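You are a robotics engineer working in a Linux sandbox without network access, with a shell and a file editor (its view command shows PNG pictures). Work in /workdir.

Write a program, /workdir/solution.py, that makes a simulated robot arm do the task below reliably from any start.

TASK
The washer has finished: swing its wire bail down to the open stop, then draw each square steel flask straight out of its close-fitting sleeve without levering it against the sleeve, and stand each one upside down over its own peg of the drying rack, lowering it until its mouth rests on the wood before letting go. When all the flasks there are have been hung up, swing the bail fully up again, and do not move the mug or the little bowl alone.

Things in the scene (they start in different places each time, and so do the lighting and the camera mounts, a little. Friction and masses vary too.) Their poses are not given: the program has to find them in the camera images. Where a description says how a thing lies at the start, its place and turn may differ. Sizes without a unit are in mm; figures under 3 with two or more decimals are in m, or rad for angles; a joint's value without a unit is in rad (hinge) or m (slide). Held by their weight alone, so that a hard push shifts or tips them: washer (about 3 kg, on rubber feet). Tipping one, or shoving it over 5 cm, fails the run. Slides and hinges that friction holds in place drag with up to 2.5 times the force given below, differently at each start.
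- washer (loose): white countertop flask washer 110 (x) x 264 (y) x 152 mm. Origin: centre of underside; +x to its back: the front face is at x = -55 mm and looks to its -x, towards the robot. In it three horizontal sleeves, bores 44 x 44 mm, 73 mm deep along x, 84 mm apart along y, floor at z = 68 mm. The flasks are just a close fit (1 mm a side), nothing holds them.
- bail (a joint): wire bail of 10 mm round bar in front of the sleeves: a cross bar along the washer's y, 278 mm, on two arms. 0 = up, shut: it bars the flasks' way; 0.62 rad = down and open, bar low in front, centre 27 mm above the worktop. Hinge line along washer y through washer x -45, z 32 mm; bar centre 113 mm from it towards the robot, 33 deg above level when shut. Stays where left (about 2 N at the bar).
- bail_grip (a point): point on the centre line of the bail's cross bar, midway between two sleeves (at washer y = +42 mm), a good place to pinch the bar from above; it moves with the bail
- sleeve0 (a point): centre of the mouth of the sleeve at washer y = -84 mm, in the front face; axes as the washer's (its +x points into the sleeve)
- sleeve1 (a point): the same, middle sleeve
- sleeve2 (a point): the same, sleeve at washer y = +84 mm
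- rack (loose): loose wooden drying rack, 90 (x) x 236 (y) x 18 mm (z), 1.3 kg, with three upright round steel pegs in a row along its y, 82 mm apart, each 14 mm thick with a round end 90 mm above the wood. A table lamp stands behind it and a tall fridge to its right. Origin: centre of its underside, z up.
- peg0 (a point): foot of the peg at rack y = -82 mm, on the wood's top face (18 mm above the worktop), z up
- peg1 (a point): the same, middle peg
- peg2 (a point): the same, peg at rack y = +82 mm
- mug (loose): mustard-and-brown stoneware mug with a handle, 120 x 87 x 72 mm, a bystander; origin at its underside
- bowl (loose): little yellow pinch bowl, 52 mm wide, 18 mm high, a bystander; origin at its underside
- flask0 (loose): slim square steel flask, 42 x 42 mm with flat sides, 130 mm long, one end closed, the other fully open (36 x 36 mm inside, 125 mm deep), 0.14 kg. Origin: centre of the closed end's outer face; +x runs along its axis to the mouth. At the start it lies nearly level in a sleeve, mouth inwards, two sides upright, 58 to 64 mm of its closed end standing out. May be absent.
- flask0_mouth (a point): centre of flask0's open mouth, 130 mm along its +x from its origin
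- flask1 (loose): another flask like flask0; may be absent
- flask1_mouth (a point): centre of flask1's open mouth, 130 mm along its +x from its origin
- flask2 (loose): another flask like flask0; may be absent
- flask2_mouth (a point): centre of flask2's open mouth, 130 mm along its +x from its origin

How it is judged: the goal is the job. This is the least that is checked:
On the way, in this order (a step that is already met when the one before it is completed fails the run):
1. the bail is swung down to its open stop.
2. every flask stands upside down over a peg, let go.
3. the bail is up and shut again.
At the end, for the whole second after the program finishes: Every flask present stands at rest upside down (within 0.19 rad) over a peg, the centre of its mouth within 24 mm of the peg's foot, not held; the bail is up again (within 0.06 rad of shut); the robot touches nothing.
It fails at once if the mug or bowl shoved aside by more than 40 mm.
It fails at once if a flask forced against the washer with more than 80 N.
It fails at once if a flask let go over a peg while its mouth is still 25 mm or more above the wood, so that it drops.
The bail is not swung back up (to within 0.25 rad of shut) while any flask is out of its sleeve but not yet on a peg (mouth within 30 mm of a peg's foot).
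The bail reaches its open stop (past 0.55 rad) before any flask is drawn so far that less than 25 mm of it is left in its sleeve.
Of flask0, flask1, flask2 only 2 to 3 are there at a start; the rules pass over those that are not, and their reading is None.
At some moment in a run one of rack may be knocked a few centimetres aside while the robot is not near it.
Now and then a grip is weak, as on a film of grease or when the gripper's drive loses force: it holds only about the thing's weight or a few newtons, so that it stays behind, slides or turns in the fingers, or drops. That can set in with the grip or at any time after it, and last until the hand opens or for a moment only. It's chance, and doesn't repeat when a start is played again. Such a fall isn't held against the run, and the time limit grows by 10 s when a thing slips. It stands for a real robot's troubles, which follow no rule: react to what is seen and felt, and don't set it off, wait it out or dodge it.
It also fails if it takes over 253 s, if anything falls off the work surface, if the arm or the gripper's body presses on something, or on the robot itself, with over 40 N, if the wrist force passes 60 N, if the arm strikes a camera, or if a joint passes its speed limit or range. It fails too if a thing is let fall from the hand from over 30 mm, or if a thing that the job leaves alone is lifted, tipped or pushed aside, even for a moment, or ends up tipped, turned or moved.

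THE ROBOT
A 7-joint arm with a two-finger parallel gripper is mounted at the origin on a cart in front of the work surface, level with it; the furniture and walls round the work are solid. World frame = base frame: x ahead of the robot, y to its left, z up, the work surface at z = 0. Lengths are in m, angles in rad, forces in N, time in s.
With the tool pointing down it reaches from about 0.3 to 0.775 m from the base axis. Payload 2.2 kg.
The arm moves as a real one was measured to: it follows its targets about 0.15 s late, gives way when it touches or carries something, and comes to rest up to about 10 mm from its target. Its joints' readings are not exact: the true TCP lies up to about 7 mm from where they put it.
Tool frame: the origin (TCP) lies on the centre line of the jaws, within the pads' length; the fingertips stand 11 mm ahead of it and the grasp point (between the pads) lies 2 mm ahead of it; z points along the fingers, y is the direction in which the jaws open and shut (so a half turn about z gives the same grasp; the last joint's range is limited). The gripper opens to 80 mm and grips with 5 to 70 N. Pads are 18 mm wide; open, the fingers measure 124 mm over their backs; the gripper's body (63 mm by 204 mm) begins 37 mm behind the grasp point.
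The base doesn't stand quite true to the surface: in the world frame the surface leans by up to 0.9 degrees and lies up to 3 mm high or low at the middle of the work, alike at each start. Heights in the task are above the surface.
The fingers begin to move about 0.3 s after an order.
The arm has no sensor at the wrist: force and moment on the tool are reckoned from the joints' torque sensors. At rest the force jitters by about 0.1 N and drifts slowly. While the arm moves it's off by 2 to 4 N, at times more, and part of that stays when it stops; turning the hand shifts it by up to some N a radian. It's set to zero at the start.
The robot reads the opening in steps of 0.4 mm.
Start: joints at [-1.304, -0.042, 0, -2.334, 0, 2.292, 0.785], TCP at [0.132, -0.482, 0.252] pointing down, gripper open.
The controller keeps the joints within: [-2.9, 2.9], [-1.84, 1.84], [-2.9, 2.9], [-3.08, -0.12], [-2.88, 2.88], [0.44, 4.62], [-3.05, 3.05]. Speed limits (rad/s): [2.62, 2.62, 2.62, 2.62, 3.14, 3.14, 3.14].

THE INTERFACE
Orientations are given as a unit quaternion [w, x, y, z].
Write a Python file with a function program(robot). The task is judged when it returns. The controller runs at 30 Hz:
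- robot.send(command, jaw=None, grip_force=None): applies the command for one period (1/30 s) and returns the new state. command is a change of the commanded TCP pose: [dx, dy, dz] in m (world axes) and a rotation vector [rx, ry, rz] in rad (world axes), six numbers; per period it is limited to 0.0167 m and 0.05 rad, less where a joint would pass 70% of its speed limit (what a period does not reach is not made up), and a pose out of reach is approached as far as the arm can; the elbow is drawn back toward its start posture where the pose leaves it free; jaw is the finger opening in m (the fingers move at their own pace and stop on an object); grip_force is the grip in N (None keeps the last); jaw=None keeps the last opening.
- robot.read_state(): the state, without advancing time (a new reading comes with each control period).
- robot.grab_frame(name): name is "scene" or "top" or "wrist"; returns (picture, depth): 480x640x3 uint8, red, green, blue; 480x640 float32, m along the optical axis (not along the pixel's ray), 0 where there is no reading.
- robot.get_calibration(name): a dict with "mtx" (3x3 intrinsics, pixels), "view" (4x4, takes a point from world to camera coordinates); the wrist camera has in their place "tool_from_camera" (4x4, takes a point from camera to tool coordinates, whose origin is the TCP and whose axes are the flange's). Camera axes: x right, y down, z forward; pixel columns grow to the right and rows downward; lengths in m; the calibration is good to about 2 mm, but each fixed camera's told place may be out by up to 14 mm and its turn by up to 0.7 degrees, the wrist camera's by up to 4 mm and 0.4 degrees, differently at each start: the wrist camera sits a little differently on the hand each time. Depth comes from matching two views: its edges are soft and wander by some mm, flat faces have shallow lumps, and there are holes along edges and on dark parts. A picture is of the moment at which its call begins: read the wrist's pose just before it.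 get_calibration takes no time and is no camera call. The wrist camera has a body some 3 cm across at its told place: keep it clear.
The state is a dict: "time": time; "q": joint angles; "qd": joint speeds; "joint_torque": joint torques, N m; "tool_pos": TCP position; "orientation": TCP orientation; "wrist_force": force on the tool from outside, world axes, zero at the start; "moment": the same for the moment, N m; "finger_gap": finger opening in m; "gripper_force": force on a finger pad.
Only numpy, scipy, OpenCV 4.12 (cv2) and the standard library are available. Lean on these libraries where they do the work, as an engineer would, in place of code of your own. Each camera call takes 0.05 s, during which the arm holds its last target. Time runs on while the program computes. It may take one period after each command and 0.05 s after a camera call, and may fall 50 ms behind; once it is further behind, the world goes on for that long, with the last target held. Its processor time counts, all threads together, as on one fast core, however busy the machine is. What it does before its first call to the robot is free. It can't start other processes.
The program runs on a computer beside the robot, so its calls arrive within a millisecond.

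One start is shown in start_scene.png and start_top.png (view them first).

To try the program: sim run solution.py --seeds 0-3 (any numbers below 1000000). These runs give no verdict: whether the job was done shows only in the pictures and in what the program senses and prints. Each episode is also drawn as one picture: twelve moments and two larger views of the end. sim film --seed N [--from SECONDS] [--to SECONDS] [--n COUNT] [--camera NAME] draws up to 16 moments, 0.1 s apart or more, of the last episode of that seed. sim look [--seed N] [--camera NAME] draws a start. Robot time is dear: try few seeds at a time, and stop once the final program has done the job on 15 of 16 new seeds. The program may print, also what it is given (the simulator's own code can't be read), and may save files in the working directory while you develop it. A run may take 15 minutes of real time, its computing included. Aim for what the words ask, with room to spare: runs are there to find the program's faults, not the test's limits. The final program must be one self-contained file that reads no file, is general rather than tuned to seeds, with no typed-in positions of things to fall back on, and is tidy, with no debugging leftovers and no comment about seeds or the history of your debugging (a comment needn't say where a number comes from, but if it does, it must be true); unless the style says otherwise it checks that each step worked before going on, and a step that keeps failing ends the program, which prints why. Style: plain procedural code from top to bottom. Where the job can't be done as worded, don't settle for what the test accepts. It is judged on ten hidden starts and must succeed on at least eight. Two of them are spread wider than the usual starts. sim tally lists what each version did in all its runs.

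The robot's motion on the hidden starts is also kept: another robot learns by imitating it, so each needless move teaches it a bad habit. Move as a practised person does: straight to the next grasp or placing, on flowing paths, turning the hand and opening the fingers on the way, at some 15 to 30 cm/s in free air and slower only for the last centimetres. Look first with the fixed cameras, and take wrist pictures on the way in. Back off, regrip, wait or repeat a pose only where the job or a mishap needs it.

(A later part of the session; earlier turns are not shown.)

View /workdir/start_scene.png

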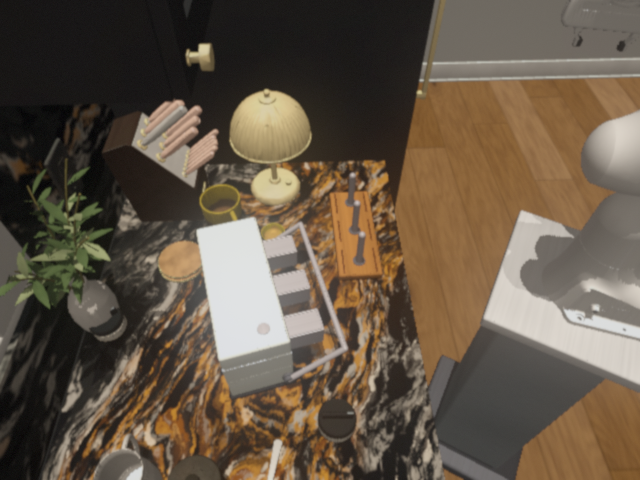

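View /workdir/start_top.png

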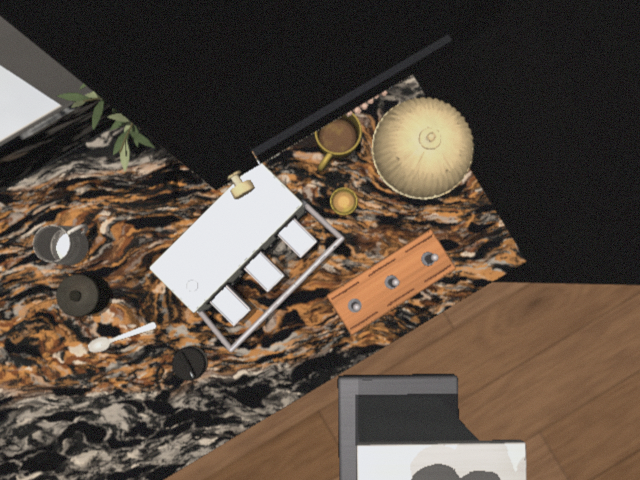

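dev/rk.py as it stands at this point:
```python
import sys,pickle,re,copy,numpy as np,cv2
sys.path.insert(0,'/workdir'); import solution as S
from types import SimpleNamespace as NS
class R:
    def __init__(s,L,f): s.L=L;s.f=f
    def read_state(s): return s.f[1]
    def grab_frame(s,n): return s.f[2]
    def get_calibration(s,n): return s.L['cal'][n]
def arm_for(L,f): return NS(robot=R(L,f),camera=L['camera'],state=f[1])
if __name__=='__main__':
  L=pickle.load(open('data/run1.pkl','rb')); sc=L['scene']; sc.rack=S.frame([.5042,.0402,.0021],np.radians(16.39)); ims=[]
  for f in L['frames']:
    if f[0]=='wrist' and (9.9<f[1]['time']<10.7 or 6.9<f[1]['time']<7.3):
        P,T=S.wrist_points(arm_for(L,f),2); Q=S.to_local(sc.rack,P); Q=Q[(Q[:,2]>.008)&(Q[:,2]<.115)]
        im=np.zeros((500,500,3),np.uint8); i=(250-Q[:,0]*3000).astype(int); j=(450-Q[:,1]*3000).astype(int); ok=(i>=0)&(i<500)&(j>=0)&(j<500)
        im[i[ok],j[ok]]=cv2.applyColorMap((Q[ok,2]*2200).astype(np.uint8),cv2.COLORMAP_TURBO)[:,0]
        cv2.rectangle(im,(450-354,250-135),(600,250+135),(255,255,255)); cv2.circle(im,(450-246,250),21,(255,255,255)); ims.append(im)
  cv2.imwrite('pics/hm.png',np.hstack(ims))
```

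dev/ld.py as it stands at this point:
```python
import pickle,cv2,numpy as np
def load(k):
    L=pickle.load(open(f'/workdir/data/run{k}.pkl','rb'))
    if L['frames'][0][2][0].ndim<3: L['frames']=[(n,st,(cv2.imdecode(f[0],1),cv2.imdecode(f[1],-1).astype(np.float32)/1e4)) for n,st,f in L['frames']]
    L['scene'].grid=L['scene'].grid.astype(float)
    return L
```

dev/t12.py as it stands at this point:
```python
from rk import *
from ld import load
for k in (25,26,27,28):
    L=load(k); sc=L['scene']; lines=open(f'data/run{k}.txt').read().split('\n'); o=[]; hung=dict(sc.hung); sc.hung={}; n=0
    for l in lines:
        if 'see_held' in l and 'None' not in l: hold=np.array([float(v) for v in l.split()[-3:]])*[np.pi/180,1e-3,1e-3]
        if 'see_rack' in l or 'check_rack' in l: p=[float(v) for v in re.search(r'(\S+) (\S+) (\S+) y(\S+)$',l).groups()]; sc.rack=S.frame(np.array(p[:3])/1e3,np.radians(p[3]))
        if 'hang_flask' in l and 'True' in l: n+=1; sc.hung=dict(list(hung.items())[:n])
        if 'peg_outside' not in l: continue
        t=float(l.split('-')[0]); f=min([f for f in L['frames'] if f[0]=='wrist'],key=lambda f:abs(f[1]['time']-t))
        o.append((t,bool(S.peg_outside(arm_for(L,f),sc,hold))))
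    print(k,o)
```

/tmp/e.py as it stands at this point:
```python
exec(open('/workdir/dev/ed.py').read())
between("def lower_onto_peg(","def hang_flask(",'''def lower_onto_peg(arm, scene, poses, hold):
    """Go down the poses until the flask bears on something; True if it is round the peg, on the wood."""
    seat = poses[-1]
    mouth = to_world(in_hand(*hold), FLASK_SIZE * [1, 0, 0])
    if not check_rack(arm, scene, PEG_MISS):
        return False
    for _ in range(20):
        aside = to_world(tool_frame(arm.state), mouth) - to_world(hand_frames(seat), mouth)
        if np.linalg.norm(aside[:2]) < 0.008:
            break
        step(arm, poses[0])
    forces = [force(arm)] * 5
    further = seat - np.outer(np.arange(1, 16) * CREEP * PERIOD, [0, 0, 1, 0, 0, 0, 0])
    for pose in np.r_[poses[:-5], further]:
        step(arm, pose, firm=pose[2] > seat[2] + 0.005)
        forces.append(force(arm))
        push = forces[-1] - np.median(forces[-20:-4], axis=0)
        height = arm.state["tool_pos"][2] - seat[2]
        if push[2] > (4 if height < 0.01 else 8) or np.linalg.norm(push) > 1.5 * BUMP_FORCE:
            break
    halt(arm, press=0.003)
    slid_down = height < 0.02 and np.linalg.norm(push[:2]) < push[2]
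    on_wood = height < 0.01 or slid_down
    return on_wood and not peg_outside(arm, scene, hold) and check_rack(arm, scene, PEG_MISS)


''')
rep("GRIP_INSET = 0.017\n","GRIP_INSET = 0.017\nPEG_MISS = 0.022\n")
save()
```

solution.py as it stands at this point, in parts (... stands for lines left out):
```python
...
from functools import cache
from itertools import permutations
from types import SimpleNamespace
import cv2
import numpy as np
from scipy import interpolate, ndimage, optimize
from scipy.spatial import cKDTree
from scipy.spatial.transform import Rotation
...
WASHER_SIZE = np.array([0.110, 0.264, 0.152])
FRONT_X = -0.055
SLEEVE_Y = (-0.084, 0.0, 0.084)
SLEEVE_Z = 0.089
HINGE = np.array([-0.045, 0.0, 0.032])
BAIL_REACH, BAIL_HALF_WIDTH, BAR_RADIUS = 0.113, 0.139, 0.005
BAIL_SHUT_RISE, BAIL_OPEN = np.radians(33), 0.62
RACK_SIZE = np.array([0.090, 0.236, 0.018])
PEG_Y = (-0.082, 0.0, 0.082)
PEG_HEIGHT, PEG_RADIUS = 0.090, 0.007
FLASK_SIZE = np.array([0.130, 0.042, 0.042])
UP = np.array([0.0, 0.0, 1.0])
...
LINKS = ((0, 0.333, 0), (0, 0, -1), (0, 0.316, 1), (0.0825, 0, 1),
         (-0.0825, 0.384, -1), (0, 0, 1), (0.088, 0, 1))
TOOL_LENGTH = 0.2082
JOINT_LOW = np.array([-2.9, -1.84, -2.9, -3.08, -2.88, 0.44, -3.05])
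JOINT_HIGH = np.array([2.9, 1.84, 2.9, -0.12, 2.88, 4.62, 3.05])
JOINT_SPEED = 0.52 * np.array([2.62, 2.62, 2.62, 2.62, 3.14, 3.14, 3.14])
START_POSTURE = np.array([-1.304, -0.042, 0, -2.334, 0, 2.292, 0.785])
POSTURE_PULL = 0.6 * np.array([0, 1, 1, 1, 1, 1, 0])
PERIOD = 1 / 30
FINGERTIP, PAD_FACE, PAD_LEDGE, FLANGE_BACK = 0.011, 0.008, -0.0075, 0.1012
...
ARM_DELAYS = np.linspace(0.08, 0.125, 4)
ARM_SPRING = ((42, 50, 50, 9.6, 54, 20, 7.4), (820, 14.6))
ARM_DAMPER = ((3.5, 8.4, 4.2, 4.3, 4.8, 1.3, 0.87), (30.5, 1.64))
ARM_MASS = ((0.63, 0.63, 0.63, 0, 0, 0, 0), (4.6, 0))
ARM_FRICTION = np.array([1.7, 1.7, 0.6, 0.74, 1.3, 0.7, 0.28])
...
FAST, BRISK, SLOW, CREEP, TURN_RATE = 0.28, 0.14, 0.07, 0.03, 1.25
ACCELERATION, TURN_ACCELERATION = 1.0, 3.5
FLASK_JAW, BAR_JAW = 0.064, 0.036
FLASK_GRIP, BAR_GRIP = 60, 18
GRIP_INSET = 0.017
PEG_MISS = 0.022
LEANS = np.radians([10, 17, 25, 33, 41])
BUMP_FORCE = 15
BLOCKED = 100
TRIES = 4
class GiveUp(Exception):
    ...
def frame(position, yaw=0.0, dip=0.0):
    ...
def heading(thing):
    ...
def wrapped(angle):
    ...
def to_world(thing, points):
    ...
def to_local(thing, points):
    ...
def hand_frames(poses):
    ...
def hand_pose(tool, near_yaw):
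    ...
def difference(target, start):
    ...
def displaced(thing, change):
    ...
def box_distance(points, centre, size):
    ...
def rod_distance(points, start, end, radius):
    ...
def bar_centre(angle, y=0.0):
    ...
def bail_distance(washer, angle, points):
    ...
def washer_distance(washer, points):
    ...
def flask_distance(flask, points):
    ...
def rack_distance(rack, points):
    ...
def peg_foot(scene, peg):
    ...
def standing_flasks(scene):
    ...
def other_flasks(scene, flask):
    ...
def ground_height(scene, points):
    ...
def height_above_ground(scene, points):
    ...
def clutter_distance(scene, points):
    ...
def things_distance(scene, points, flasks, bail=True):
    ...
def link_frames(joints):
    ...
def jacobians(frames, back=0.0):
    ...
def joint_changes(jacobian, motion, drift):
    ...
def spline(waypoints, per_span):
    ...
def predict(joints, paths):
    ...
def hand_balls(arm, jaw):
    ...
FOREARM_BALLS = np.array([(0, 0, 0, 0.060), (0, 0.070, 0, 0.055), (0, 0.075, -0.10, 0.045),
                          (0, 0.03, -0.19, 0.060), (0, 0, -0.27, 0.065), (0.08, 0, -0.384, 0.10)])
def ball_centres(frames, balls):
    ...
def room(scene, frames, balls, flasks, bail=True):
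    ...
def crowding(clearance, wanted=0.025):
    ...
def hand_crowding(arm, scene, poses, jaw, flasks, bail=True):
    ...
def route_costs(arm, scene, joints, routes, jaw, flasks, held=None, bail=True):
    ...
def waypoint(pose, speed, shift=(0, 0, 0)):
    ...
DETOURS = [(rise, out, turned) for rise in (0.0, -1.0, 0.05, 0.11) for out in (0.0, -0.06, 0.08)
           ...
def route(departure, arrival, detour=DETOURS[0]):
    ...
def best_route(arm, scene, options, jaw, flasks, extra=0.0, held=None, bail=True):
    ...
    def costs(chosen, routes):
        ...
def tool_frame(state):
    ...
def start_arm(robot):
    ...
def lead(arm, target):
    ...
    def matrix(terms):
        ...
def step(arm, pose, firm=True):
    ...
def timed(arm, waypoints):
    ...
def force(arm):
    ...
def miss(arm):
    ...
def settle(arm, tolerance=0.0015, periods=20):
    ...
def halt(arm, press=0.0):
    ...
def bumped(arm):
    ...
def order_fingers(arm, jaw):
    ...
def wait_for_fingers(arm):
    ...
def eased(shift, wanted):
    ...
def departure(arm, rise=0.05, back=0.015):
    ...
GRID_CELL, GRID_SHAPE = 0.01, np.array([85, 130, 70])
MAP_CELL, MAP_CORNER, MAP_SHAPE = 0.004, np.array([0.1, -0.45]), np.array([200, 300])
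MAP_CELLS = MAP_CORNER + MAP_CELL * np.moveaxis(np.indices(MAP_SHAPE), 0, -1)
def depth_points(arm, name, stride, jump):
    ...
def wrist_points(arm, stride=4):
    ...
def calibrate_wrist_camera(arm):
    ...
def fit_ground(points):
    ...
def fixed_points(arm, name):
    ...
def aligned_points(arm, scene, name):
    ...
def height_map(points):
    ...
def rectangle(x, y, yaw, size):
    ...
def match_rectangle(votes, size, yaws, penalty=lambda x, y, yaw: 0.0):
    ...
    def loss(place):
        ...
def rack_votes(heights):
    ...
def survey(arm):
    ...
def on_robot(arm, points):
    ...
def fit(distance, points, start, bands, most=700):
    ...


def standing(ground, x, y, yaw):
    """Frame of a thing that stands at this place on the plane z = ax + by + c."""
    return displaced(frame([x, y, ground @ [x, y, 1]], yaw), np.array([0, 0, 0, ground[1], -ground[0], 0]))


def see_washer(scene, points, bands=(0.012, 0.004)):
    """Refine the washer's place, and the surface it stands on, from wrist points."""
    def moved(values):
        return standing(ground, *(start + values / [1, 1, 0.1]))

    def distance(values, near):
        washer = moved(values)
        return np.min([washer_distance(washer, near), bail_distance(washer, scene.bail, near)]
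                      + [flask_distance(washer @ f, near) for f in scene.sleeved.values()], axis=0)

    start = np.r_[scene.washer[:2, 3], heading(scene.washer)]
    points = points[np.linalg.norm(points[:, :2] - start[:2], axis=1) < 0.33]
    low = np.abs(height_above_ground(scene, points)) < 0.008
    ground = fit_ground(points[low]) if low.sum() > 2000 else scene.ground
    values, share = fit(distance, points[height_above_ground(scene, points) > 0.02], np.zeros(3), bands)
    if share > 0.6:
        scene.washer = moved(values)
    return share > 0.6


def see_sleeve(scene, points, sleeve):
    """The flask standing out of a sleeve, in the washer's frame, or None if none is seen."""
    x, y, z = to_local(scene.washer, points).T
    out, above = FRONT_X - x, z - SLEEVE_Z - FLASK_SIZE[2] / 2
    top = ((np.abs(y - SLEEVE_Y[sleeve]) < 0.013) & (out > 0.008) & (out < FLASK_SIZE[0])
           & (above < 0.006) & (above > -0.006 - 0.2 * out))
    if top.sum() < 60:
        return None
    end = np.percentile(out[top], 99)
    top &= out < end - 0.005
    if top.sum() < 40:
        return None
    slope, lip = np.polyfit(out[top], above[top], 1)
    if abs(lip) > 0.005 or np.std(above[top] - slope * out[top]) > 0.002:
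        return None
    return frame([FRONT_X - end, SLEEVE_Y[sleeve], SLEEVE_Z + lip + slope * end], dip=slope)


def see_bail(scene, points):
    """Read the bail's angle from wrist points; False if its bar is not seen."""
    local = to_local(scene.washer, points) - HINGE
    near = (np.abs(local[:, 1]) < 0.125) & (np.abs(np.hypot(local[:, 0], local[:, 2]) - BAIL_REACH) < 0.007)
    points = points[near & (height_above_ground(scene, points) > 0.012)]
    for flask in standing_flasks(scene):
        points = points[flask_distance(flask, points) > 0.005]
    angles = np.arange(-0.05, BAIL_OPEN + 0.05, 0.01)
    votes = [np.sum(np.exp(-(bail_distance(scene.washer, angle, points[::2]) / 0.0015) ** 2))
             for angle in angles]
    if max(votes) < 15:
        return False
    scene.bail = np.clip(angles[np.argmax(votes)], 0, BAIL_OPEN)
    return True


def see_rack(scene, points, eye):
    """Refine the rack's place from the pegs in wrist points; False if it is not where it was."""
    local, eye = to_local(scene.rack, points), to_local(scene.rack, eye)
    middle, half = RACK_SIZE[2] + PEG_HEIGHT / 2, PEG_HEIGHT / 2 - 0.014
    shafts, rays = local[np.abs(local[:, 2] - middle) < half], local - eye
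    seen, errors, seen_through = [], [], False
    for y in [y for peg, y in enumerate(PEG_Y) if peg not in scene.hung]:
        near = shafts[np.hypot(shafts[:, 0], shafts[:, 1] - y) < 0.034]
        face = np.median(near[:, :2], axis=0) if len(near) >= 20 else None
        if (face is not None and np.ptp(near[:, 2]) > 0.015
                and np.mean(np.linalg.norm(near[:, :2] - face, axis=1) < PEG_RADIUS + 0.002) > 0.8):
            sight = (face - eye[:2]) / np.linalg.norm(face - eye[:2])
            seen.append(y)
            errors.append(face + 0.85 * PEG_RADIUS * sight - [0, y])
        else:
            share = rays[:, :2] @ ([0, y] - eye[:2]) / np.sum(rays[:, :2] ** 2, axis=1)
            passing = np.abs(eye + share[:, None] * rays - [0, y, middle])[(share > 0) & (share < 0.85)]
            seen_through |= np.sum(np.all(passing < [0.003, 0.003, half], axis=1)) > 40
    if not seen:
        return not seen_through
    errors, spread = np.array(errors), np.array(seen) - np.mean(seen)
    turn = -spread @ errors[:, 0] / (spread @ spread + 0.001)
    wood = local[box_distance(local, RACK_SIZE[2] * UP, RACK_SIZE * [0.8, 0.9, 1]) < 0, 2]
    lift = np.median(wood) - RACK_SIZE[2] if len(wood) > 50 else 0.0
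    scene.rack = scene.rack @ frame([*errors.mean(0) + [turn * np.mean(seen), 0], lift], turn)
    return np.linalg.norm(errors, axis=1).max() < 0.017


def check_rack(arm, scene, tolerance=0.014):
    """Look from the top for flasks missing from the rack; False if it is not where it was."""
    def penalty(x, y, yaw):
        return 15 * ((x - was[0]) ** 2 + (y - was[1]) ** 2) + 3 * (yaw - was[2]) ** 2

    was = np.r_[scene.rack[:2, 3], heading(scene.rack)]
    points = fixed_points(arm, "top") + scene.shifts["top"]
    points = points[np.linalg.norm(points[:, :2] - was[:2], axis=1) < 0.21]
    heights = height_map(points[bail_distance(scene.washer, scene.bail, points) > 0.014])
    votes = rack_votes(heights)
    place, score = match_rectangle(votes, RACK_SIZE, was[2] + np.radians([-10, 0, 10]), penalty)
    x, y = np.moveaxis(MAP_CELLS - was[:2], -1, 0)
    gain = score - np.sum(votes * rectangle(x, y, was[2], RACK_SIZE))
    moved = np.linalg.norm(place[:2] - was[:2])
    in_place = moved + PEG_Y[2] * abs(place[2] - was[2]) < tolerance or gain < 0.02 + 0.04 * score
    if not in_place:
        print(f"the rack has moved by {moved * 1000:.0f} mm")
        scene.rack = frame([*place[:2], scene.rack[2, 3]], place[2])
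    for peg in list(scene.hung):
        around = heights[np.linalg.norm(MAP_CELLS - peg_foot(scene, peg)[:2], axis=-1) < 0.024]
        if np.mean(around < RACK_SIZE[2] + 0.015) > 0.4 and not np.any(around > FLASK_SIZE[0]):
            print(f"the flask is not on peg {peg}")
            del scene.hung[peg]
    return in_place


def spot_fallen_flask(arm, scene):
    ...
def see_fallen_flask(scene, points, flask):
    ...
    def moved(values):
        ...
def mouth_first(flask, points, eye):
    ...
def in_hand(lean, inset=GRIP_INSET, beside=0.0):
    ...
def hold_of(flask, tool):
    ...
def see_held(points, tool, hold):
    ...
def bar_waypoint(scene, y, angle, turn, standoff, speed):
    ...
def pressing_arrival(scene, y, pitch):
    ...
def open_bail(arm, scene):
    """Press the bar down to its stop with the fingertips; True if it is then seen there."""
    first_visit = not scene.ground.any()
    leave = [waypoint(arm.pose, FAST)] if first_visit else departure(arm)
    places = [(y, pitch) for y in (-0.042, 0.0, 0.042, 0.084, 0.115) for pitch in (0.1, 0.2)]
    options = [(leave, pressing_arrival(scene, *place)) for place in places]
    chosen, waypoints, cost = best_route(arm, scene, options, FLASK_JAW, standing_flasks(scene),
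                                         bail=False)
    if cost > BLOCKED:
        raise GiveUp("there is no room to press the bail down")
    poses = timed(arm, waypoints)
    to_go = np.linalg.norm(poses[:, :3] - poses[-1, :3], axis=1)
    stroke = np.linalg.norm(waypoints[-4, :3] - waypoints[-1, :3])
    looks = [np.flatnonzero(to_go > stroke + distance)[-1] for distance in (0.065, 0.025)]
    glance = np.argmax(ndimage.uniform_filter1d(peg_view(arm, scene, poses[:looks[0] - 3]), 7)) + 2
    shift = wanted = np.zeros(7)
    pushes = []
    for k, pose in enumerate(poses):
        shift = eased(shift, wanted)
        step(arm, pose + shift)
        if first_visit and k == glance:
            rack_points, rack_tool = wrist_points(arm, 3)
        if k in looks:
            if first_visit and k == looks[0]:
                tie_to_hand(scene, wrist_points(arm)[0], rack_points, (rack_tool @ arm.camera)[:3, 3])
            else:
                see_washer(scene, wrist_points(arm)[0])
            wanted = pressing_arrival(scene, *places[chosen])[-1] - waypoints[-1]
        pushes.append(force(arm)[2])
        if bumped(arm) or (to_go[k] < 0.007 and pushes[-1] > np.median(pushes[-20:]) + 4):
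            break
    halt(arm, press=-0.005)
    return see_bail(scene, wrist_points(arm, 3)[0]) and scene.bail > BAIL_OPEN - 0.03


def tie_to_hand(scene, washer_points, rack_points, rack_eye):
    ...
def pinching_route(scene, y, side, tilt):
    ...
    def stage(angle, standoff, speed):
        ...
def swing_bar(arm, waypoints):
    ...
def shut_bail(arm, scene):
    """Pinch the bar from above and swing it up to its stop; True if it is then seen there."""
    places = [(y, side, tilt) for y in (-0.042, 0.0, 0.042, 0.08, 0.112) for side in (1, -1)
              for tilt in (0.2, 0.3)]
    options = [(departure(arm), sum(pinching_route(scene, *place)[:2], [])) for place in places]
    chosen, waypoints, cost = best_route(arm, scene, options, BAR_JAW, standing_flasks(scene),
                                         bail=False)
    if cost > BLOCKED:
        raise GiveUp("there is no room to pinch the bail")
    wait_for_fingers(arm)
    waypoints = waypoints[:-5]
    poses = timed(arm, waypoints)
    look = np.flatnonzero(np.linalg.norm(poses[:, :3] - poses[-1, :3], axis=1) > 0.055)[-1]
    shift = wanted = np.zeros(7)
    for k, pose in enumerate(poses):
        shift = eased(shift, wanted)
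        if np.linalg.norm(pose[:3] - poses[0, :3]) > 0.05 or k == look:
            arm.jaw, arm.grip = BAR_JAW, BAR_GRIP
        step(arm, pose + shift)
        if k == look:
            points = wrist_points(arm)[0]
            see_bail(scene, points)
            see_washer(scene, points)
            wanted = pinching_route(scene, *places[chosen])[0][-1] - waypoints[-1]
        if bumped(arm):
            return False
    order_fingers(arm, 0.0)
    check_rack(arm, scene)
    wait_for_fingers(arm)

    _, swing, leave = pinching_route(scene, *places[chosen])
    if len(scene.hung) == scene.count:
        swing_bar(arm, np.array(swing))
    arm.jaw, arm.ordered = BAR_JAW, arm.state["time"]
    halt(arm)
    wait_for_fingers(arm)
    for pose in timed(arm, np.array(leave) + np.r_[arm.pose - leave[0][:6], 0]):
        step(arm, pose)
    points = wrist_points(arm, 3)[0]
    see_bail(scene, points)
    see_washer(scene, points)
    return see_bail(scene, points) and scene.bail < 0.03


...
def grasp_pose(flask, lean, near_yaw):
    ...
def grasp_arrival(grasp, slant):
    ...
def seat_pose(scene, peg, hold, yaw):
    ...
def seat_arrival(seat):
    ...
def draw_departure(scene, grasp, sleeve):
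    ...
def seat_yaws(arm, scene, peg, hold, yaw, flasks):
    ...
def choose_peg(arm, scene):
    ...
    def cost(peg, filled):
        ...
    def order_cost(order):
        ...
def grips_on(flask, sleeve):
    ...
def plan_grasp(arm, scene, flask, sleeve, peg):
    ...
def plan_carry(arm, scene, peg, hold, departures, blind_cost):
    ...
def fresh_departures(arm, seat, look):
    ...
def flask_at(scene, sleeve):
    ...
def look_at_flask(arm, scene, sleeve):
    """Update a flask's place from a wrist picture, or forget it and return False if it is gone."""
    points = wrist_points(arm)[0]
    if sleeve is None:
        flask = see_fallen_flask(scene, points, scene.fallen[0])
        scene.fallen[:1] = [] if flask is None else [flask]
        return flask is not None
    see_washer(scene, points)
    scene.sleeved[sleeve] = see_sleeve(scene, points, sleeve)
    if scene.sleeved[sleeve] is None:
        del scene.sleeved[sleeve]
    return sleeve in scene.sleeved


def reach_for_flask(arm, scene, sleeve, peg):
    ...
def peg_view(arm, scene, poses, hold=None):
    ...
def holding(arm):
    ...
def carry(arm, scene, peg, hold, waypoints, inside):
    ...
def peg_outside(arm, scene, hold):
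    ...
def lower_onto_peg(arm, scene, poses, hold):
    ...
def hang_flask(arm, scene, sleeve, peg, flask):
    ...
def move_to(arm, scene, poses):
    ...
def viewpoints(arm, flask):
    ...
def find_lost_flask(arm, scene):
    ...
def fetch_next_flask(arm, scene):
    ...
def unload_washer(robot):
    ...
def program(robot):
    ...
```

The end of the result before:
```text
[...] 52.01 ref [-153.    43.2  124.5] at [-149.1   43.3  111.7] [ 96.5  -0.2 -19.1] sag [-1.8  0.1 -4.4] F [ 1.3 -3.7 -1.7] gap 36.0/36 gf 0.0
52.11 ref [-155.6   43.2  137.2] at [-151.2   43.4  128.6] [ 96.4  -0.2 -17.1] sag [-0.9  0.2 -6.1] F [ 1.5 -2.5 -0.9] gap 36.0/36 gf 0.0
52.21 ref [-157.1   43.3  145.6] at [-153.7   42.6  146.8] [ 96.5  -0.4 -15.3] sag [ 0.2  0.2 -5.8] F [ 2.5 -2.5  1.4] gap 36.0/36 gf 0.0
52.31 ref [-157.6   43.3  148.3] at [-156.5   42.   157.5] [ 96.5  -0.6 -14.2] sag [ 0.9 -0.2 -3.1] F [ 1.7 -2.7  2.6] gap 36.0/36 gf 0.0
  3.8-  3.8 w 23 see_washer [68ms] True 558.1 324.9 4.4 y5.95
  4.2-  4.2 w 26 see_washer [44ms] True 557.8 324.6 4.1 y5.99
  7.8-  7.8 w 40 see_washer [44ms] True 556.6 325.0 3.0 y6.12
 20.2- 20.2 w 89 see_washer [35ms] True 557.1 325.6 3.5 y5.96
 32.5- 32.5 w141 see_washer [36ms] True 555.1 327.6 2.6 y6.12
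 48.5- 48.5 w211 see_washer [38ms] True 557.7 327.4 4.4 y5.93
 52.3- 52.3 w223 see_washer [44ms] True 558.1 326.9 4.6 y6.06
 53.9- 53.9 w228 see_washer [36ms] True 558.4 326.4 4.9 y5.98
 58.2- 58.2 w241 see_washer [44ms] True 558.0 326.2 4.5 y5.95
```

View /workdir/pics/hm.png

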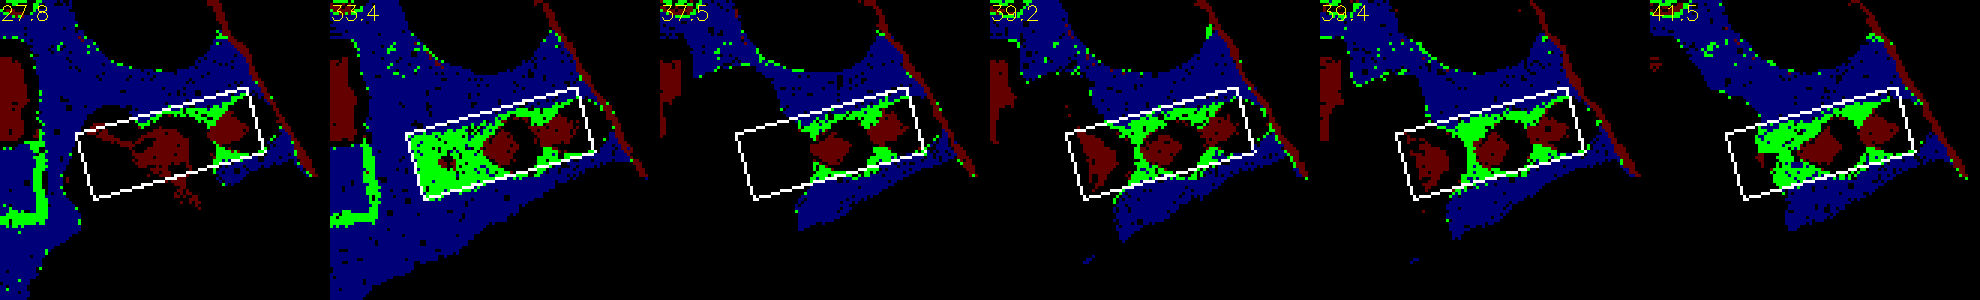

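```bash
cd /workdir && cat > dev/t14.py <<'E'
from rk import *
from ld import load
np.set_printoptions(precision=1,suppress=True,linewidth=200)
for k in range(29,37):
  L=load(k); sc=L['scene']; lines=open(f'data/run{k}.txt').read().split('\n'); ims=[]
  ts=[float(l.split('-')[0]) for l in lines if 'see_washer' in l]; bs=[(float(l.split('-')[0]),l.split()[-1]) for l in lines if 'see_bail' in l]
  sl=[float(l.split('-')[0]) for l in lines if 'see_sleeve' in l]
  print(k)
  for t in sorted(set(ts)):
    f=min([f for f in L['frames'] if f[0]=='wrist'],key=lambda f:abs(f[1]['time']-t)); P,T=S.wrist_points(arm_for(L,f))
    sc.bail=0 if t<5 or t>bs[1][0]+1 else .62
    sc.sleeved={s:S.frame([-.116,S.SLEEVE_Y[s],.0865],dip=-.05) for s in range(3)} if t<bs[1][0]-1 else {}
    r0=S.see_bail(sc,P),sc.bail; sc.bail=0 if t<5 or t>bs[1][0]+1 else .62
    r=S.see_washer(sc,P); W=sc.washer; low=np.abs(S.height_above_ground(sc,P))<.008
    print('  ',t,r,W[:3,3]*1e3,'tilt',W[2,:2]*1e3,low.sum(),'bail before %d %.2f'%r0,'after %d %.2f'%(S.see_bail(sc,P),sc.bail),[b for tt,b in bs if tt==t])
E
python3 dev/t14.py
```

```text
29
   3.8 True [519.  384.8   2. ] tilt [ 15.6 -14.2] 5712 bail before 1 0.03 after 1 0.03 []
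   4.1 True [519.4 384.6   2.1] tilt [ 15.6 -14.7] 4723 bail before 1 0.03 after 1 0.03 []
   7.3 True [518.4 383.2   0.9] tilt [ 12.5 -16.9] 5719 bail before 1 0.62 after 1 0.62 []
   17.1 True [518.5 385.7   2.2] tilt [ 15.5 -13.8] 5427 bail before 1 0.60 after 1 0.62 []
   28.3 True [519.7 386.6   2.3] tilt [ 17.6 -11.5] 7620 bail before 1 0.61 after 1 0.62 []
   37.6 True [520.1 385.7   2. ] tilt [ 12.1 -17.8] 11779 bail before 1 0.61 after 1 0.61 ['0.610']
   42.0 True [520.4 385.4   1.7] tilt [ 11.2 -18.6] 10249 bail before 1 0.00 after 1 0.00 ['0.000', '0.000']
30
   3.6 True [469.2 346.    3.1] tilt [ 20.  -13.4] 4547 bail before 1 0.00 after 1 0.01 []
   3.9 True [469.1 346.    2.8] tilt [ 20.5 -13.5] 4499 bail before 1 0.01 after 1 0.01 []
   8.1 True [468.8 344.6   0.8] tilt [ 19.5 -15.3] 3656 bail before 0 0.62 after 0 0.62 []
   18.4 True [469.7 347.7   2.7] tilt [ 21.1 -12.1] 3757 bail before 1 0.60 after 1 0.62 []
   30.1 True [468.4 348.1   2.8] tilt [21.7 -9.3] 7230 bail before 1 0.62 after 1 0.62 []
   39.8 True [468.8 347.    2. ] tilt [ 17.6 -11. ] 8192 bail before 1 0.62 after 1 0.62 ['0.620']
   45.3 True [469.2 347.    2.4] tilt [ 17.  -12.6] 7197 bail before 1 0.00 after 1 0.00 ['0.000', '0.000']
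31
   3.7 True [555.1 319.5   3.4] tilt [20.9 -0.2] 6812 bail before 1 0.02 after 1 0.03 []
   4.0 True [555.  319.2   3.1] tilt [20.8 -0.2] 5965 bail before 1 0.03 after 1 0.03 []
   7.6 True [553.6 318.7   2.2] tilt [18.7 -1.3] 5116 bail before 1 0.62 after 1 0.62 []
   21.9 True [554.6 319.1   2.8] tilt [18.7 -0.3] 3474 bail before 1 0.61 after 1 0.62 []
   32.9 True [555.1 320.    3.1] tilt [18.2  1.6] 6734 bail before 1 0.61 after 1 0.62 []
   42.2 True [555.7 320.    4. ] tilt [24.7 -1.3] 11486 bail before 1 0.62 after 1 0.62 ['0.620']
   46.6 True [555.8 320.2   3.9] tilt [24.5 -1.2] 8542 bail before 1 0.00 after 1 0.00 ['0.000', '0.000']
32
   3.7 True [552.9 363.9   2.8] tilt [ 21.5 -18.4] 7790 bail before 1 0.00 after 1 0.00 []
   4.0 True [552.8 364.1   2.7] tilt [ 22.1 -18.7] 6198 bail before 1 0.00 after 1 0.00 []
   7.3 True [551.8 363.5   1.9] tilt [ 22.  -18.6] 4204 bail before 1 0.62 after 1 0.62 []
   18.7 True [552.1 364.9   3. ] tilt [ 21.9 -16.4] 3569 bail before 1 0.61 after 1 0.62 []
   28.5 True [551.6 365.9   3.5] tilt [ 21.6 -13.5] 5756 bail before 1 0.61 after 1 0.62 []
   37.7 True [553.  366.8   4.6] tilt [28.3 -9.6] 12519 bail before 1 0.61 after 1 0.61 ['0.610']
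   42.0 True [553.6 366.4   4.4] tilt [ 27.7 -10.1] 11043 bail before 1 0.00 after 1 0.00 ['0.000', '0.000']
33
   4.0 True [580.5 378.4   3.1] tilt [ 18.4 -10.1] 8904 bail before 1 0.01 after 1 0.01 []
   4.3 True [580.4 378.6   3.2] tilt [ 19.3 -10.1] 7085 bail before 1 0.01 after 1 0.01 []
   7.5 True [580.3 379.6   3.4] tilt [19.5 -8.5] 5903 bail before 1 0.61 after 1 0.62 []
   17.5 True [579.4 381.7   3.3] tilt [19.2 -6.5] 7247 bail before 1 0.61 after 1 0.62 []
   26.6 True [581.5 379.7   4.2] tilt [ 20.2 -12.9] 12627 bail before 1 0.61 after 1 0.61 ['0.610']
   30.9 True [582.  379.5   4.1] tilt [ 20.2 -12.8] 10859 bail before 1 0.00 after 1 0.00 ['0.000', '0.000']
34
   3.8 True [558.  354.4   5. ] tilt [24. -8.] 7115 bail before 1 0.04 after 1 0.04 []
   4.1 True [557.5 354.6   4.5] tilt [24.1 -7.5] 6366 bail before 1 0.04 after 1 0.04 []
   7.3 True [557.1 354.7   4.5] tilt [24.2 -7.9] 7101 bail before 1 0.62 after 1 0.62 []
   18.5 True [556.9 356.    4.7] tilt [24.4 -4.2] 3463 bail before 1 0.62 after 1 0.62 []
   31.1 True [556.5 356.3   4.3] tilt [22.9 -2.9] 6577 bail before 1 0.62 after 1 0.62 []
   40.4 True [557.5 354.6   4.5] tilt [23.9 -4.4] 11637 bail before 1 0.62 after 1 0.62 ['0.620']
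   44.7 True [557.6 355.2   4.9] tilt [23.5 -4.1] 9643 bail before 1 0.00 after 1 0.00 ['0.000', '0.000']
35
   3.8 True [558.1 324.6   4.4] tilt [25.2 -1.1] 6828 bail before 1 0.03 after 1 0.03 []
   4.2 True [557.8 324.7   4. ] tilt [25.3 -0.7] 6133 bail before 1 0.04 after 1 0.03 []
   7.8 True [556.6 324.9   3.1] tilt [22.9 -0.1] 5611 bail before 1 0.62 after 1 0.62 []
   20.2 True [557.1 325.5   3.6] tilt [23.1  1.4] 3545 bail before 1 0.61 after 1 0.62 []
   32.5 True [555.1 327.1   2.7] tilt [21.3  3.6] 6073 bail before 0 0.62 after 0 0.62 []
   48.5 True [557.9 325.2   4.5] tilt [27.5  4.1] 11710 bail before 1 0.53 after 1 0.62 ['0.530']
   52.3 True [557.9 328.4   4.6] tilt [26.4  4.9] 9116 bail before 1 0.03 after 1 0.03 ['0.030', '0.030']
   53.9 True [558.3 328.7   4.9] tilt [27.5  4.5] 9148 bail before 1 0.03 after 1 0.03 ['0.030']
   58.2 True [558.1 326.2   4.6] tilt [26.7  5.2] 9125 bail before 1 0.00 after 1 0.00 ['0.000', '0.000']
36
   3.6 True [471.8 308.1   2.8] tilt [29.2 -2. ] 3827 bail before 1 0.00 after 1 0.00 []
   3.9 True [471.4 307.8   2.3] tilt [28.4 -2.3] 3628 bail before 1 0.01 after 1 0.00 []
   7.3 True [468.9 308.1   1.9] tilt [28.4 -2.6] 3186 bail before 1 0.62 after 1 0.61 []
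   18.6 True [469.1 308.8   2. ] tilt [28.4 -0.4] 3795 bail before 1 0.61 after 1 0.61 []
   30.6 True [470.8 307.9   1.7] tilt [28.2  2.2] 6030 bail before 1 0.62 after 1 0.62 []
   44.2 True [470.4 307.9   0.8] tilt [23.3  6.6] 10251 bail before 1 0.61 after 1 0.62 ['0.610']
   48.7 True [470.1 308.8   0.4] tilt [21.7  7.5] 9048 bail before 1 0.00 after 1 0.00 ['0.000', '0.000']
```

```bash
cd /workdir && cat > /tmp/e.py <<'E'
exec(open('/workdir/dev/ed.py').read())
between('def see_bail(','def see_rack(','''def see_bail(scene, points):
    """Read the bail's angle from wrist points on the top of its bar; False if it is not seen."""
    x, y, z = (to_local(scene.washer, points) - HINGE).T
    near = (np.abs(y) < 0.125) & (np.abs(np.hypot(x, z) - BAIL_REACH) < 0.007)
    points = points[near & (height_above_ground(scene, points) > 0.012)]
    for flask in standing_flasks(scene):
        points = points[flask_distance(flask, points) > 0.005]
    angles = np.arange(-0.05, BAIL_OPEN + 0.05, 0.01)
    offsets = to_local(scene.washer, points) - np.array([bar_centre(angle) for angle in angles])[:, None]
    gaps = np.hypot(offsets[..., 0], offsets[..., 2]) - BAR_RADIUS
    votes = np.sum(np.exp(-(gaps / 0.0015) ** 2) * (offsets[..., 2] > 0), axis=1)
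    if votes.max() < 25:
        return False
    scene.bail = np.clip(angles[np.argmax(votes)], 0, BAIL_OPEN)
    return True


''')
rep('''            see_bail(scene, points)
            see_washer(scene, points)
            wanted''','''            see_washer(scene, points)
            see_bail(scene, points)
            wanted''')
rep('''    x, y = np.moveaxis(MAP_CELLS - was[:2], -1, 0)
    gain = score - np.sum(votes * rectangle(x, y, was[2], RACK_SIZE))
''','''    x, y = (MAP_CELLS[votes != 0] - was[:2]).T
    play = np.array([-0.4, 0, 0.4]) * tolerance
    gain = score - max(votes[votes != 0] @ rectangle(x - dx, y - dy, was[2], RACK_SIZE)
                       for dx in play for dy in play)
''')
rep("gain < 0.02 + 0.04 * score","gain < 0.015 + 0.03 * score")
save()
E
python3 /tmp/e.py; python3 dev/t14.py | awk '{print $(NF-7),$(NF-6),$(NF-5),$(NF-4),$(NF-3),$(NF-2),$(NF-1),$NF}' 2>/dev/null | sort | uniq -c | sort -rn | head -30
cat > dev/t15.py <<'E'
from rk import *
from ld import load
import io,contextlib
from multiprocessing import Pool
def one(k):
    cv2.setNumThreads(1); L=load(k); sc=L['scene']; out=[]; lines=open(f'data/run{k}.txt').read().split('\n')
    ev=[(float(l.split('-')[0]),[float(v) for v in re.search(r'(\S+) (\S+) (\S+) y(\S+)$',l).groups()],l,i) for i,l in enumerate(lines) if 'check_rack' in l or 'see_rack' in l]
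    tops=[f for f in L['frames'] if f[0]=='top'][1:]; cs=[j for j,e in enumerate(ev) if 'check_rack' in e[2]]
    for f,j in zip(tops,cs):
        p=ev[j-1][1]; rack=S.frame(np.array(p[:3])/1e3,np.radians(p[3])); row=''; seat='lower_onto' in ' '.join(lines[ev[j][3]:ev[j][3]+4]); tol=.022 if seat else .014
        for dx in ((0,0),(.03,0),(-.03,0),(0,.03),(0,-.03)):
            sc.rack=rack@S.frame([*dx,0]); sc.bail=.62; sc.hung={}
            with contextlib.redirect_stdout(io.StringIO()): r=S.check_rack(arm_for(L,f),sc,tol)
            row+='.' if r else 'M'
        out.append('%.0f%s:%s%s'%(f[1]['time'],'s' if seat else '',row,'!' if 'False' in ev[j][2] else ''))
    return '%d '%k+' '.join(out)
with Pool(4) as p: print('\n'.join(p.map(one,range(25,37))))
E
export OMP_NUM_THREADS=1; python3 dev/t15.py
```

```text
25 8:.MMMM 13s:.MM.M 18:.MM.M 23s:.MM.M 26:.MMMM
26 8:.MMMM 14s:..M.M 18:.MM.M 24:.MM.M 28:.MM.M 33:.MM.M 37:.MM.M 42:.MM.M 44:.MMMM 48:.MM.M 52:.MM.M
27 9:.MMMM 15:..MM. 19:..MM. 19:..MM. 22:..MM. 23:..MM. 25:..MM.! 28s:..MM. 33:MMMM.! 39s:.MMM. 44:.MMM. 50s:.MMM. 54:.MMM.
28 9:.MMMM 16:MMMMM! 19s:.MM.M 25:.MM.M 31:.MM.M 36:.MM.M 41:.MM.M 45:.MM.M 50:.MM.M 55:.MM.M 59:.MM.M 64:.MM.M
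29 9:.MMMM 12s:..... 14s:..M.M 18:.MM.M 23s:.MM.M 24s:.MM.M 29:.MMMM 33s:.MM.M 35s:.MM.M 38:.MMMM
30 9:.MMM. 13s:.M... 15s:.MMM. 19:.MMM. 22:.MMM. 25s:.MMM. 27s:.MMM. 31:.MMM. 35s:.MMM. 37s:.MMM. 41:.MMM.
31 9:.MMMM 14s:MMMMM! 15:.MMMM 16s:.MM.M 17s:.MM.M 23:.MM.M 27s:.M..M 29s:.MM.M 34:.MMMM 38s:.MM.M 40s:.MM.M 43:.MMMM
32 8:.MM.M 13s:.MMMM 15s:.MMMM 20:.MMMM 24s:.MM.. 25s:.MM.. 29:.MMMM 33s:.MM.M 35s:.MM.M 38:.MMMM
33 9:.MMMM 12s:.MMMM 14s:.MMMM 18:.MMMM 22s:.MMMM 24s:.MMMM 27:.MMMM
34 8:.MM.M 13s:.MMM. 14s:.MMMM 19:.MMMM 22:.MM.M 25s:.MM.M 27s:.MM.. 32:.MMMM 36s:.MM.M 38s:.MM.M 41:.MMMM
35 9:.MMMM 14s:.MMM. 16s:.MMM. 21:MMMMM! 26s:.MM.. 28s:.MM.. 33:.MMMM 38s:.MM.. 39s:.MM..! 39:.MM.. 42:.MM.. 44s:.MM.. 45s:.MM.M 49:.MMMM 55:.MMMM
36 8:M.MMM! 13s:.MMM. 15s:.MMM. 20:.MMMM 25s:.MMM. 26s:.MMM. 32:.MMM. 37s:.MMM. 39s:.MMM. 45:.MMMM
```

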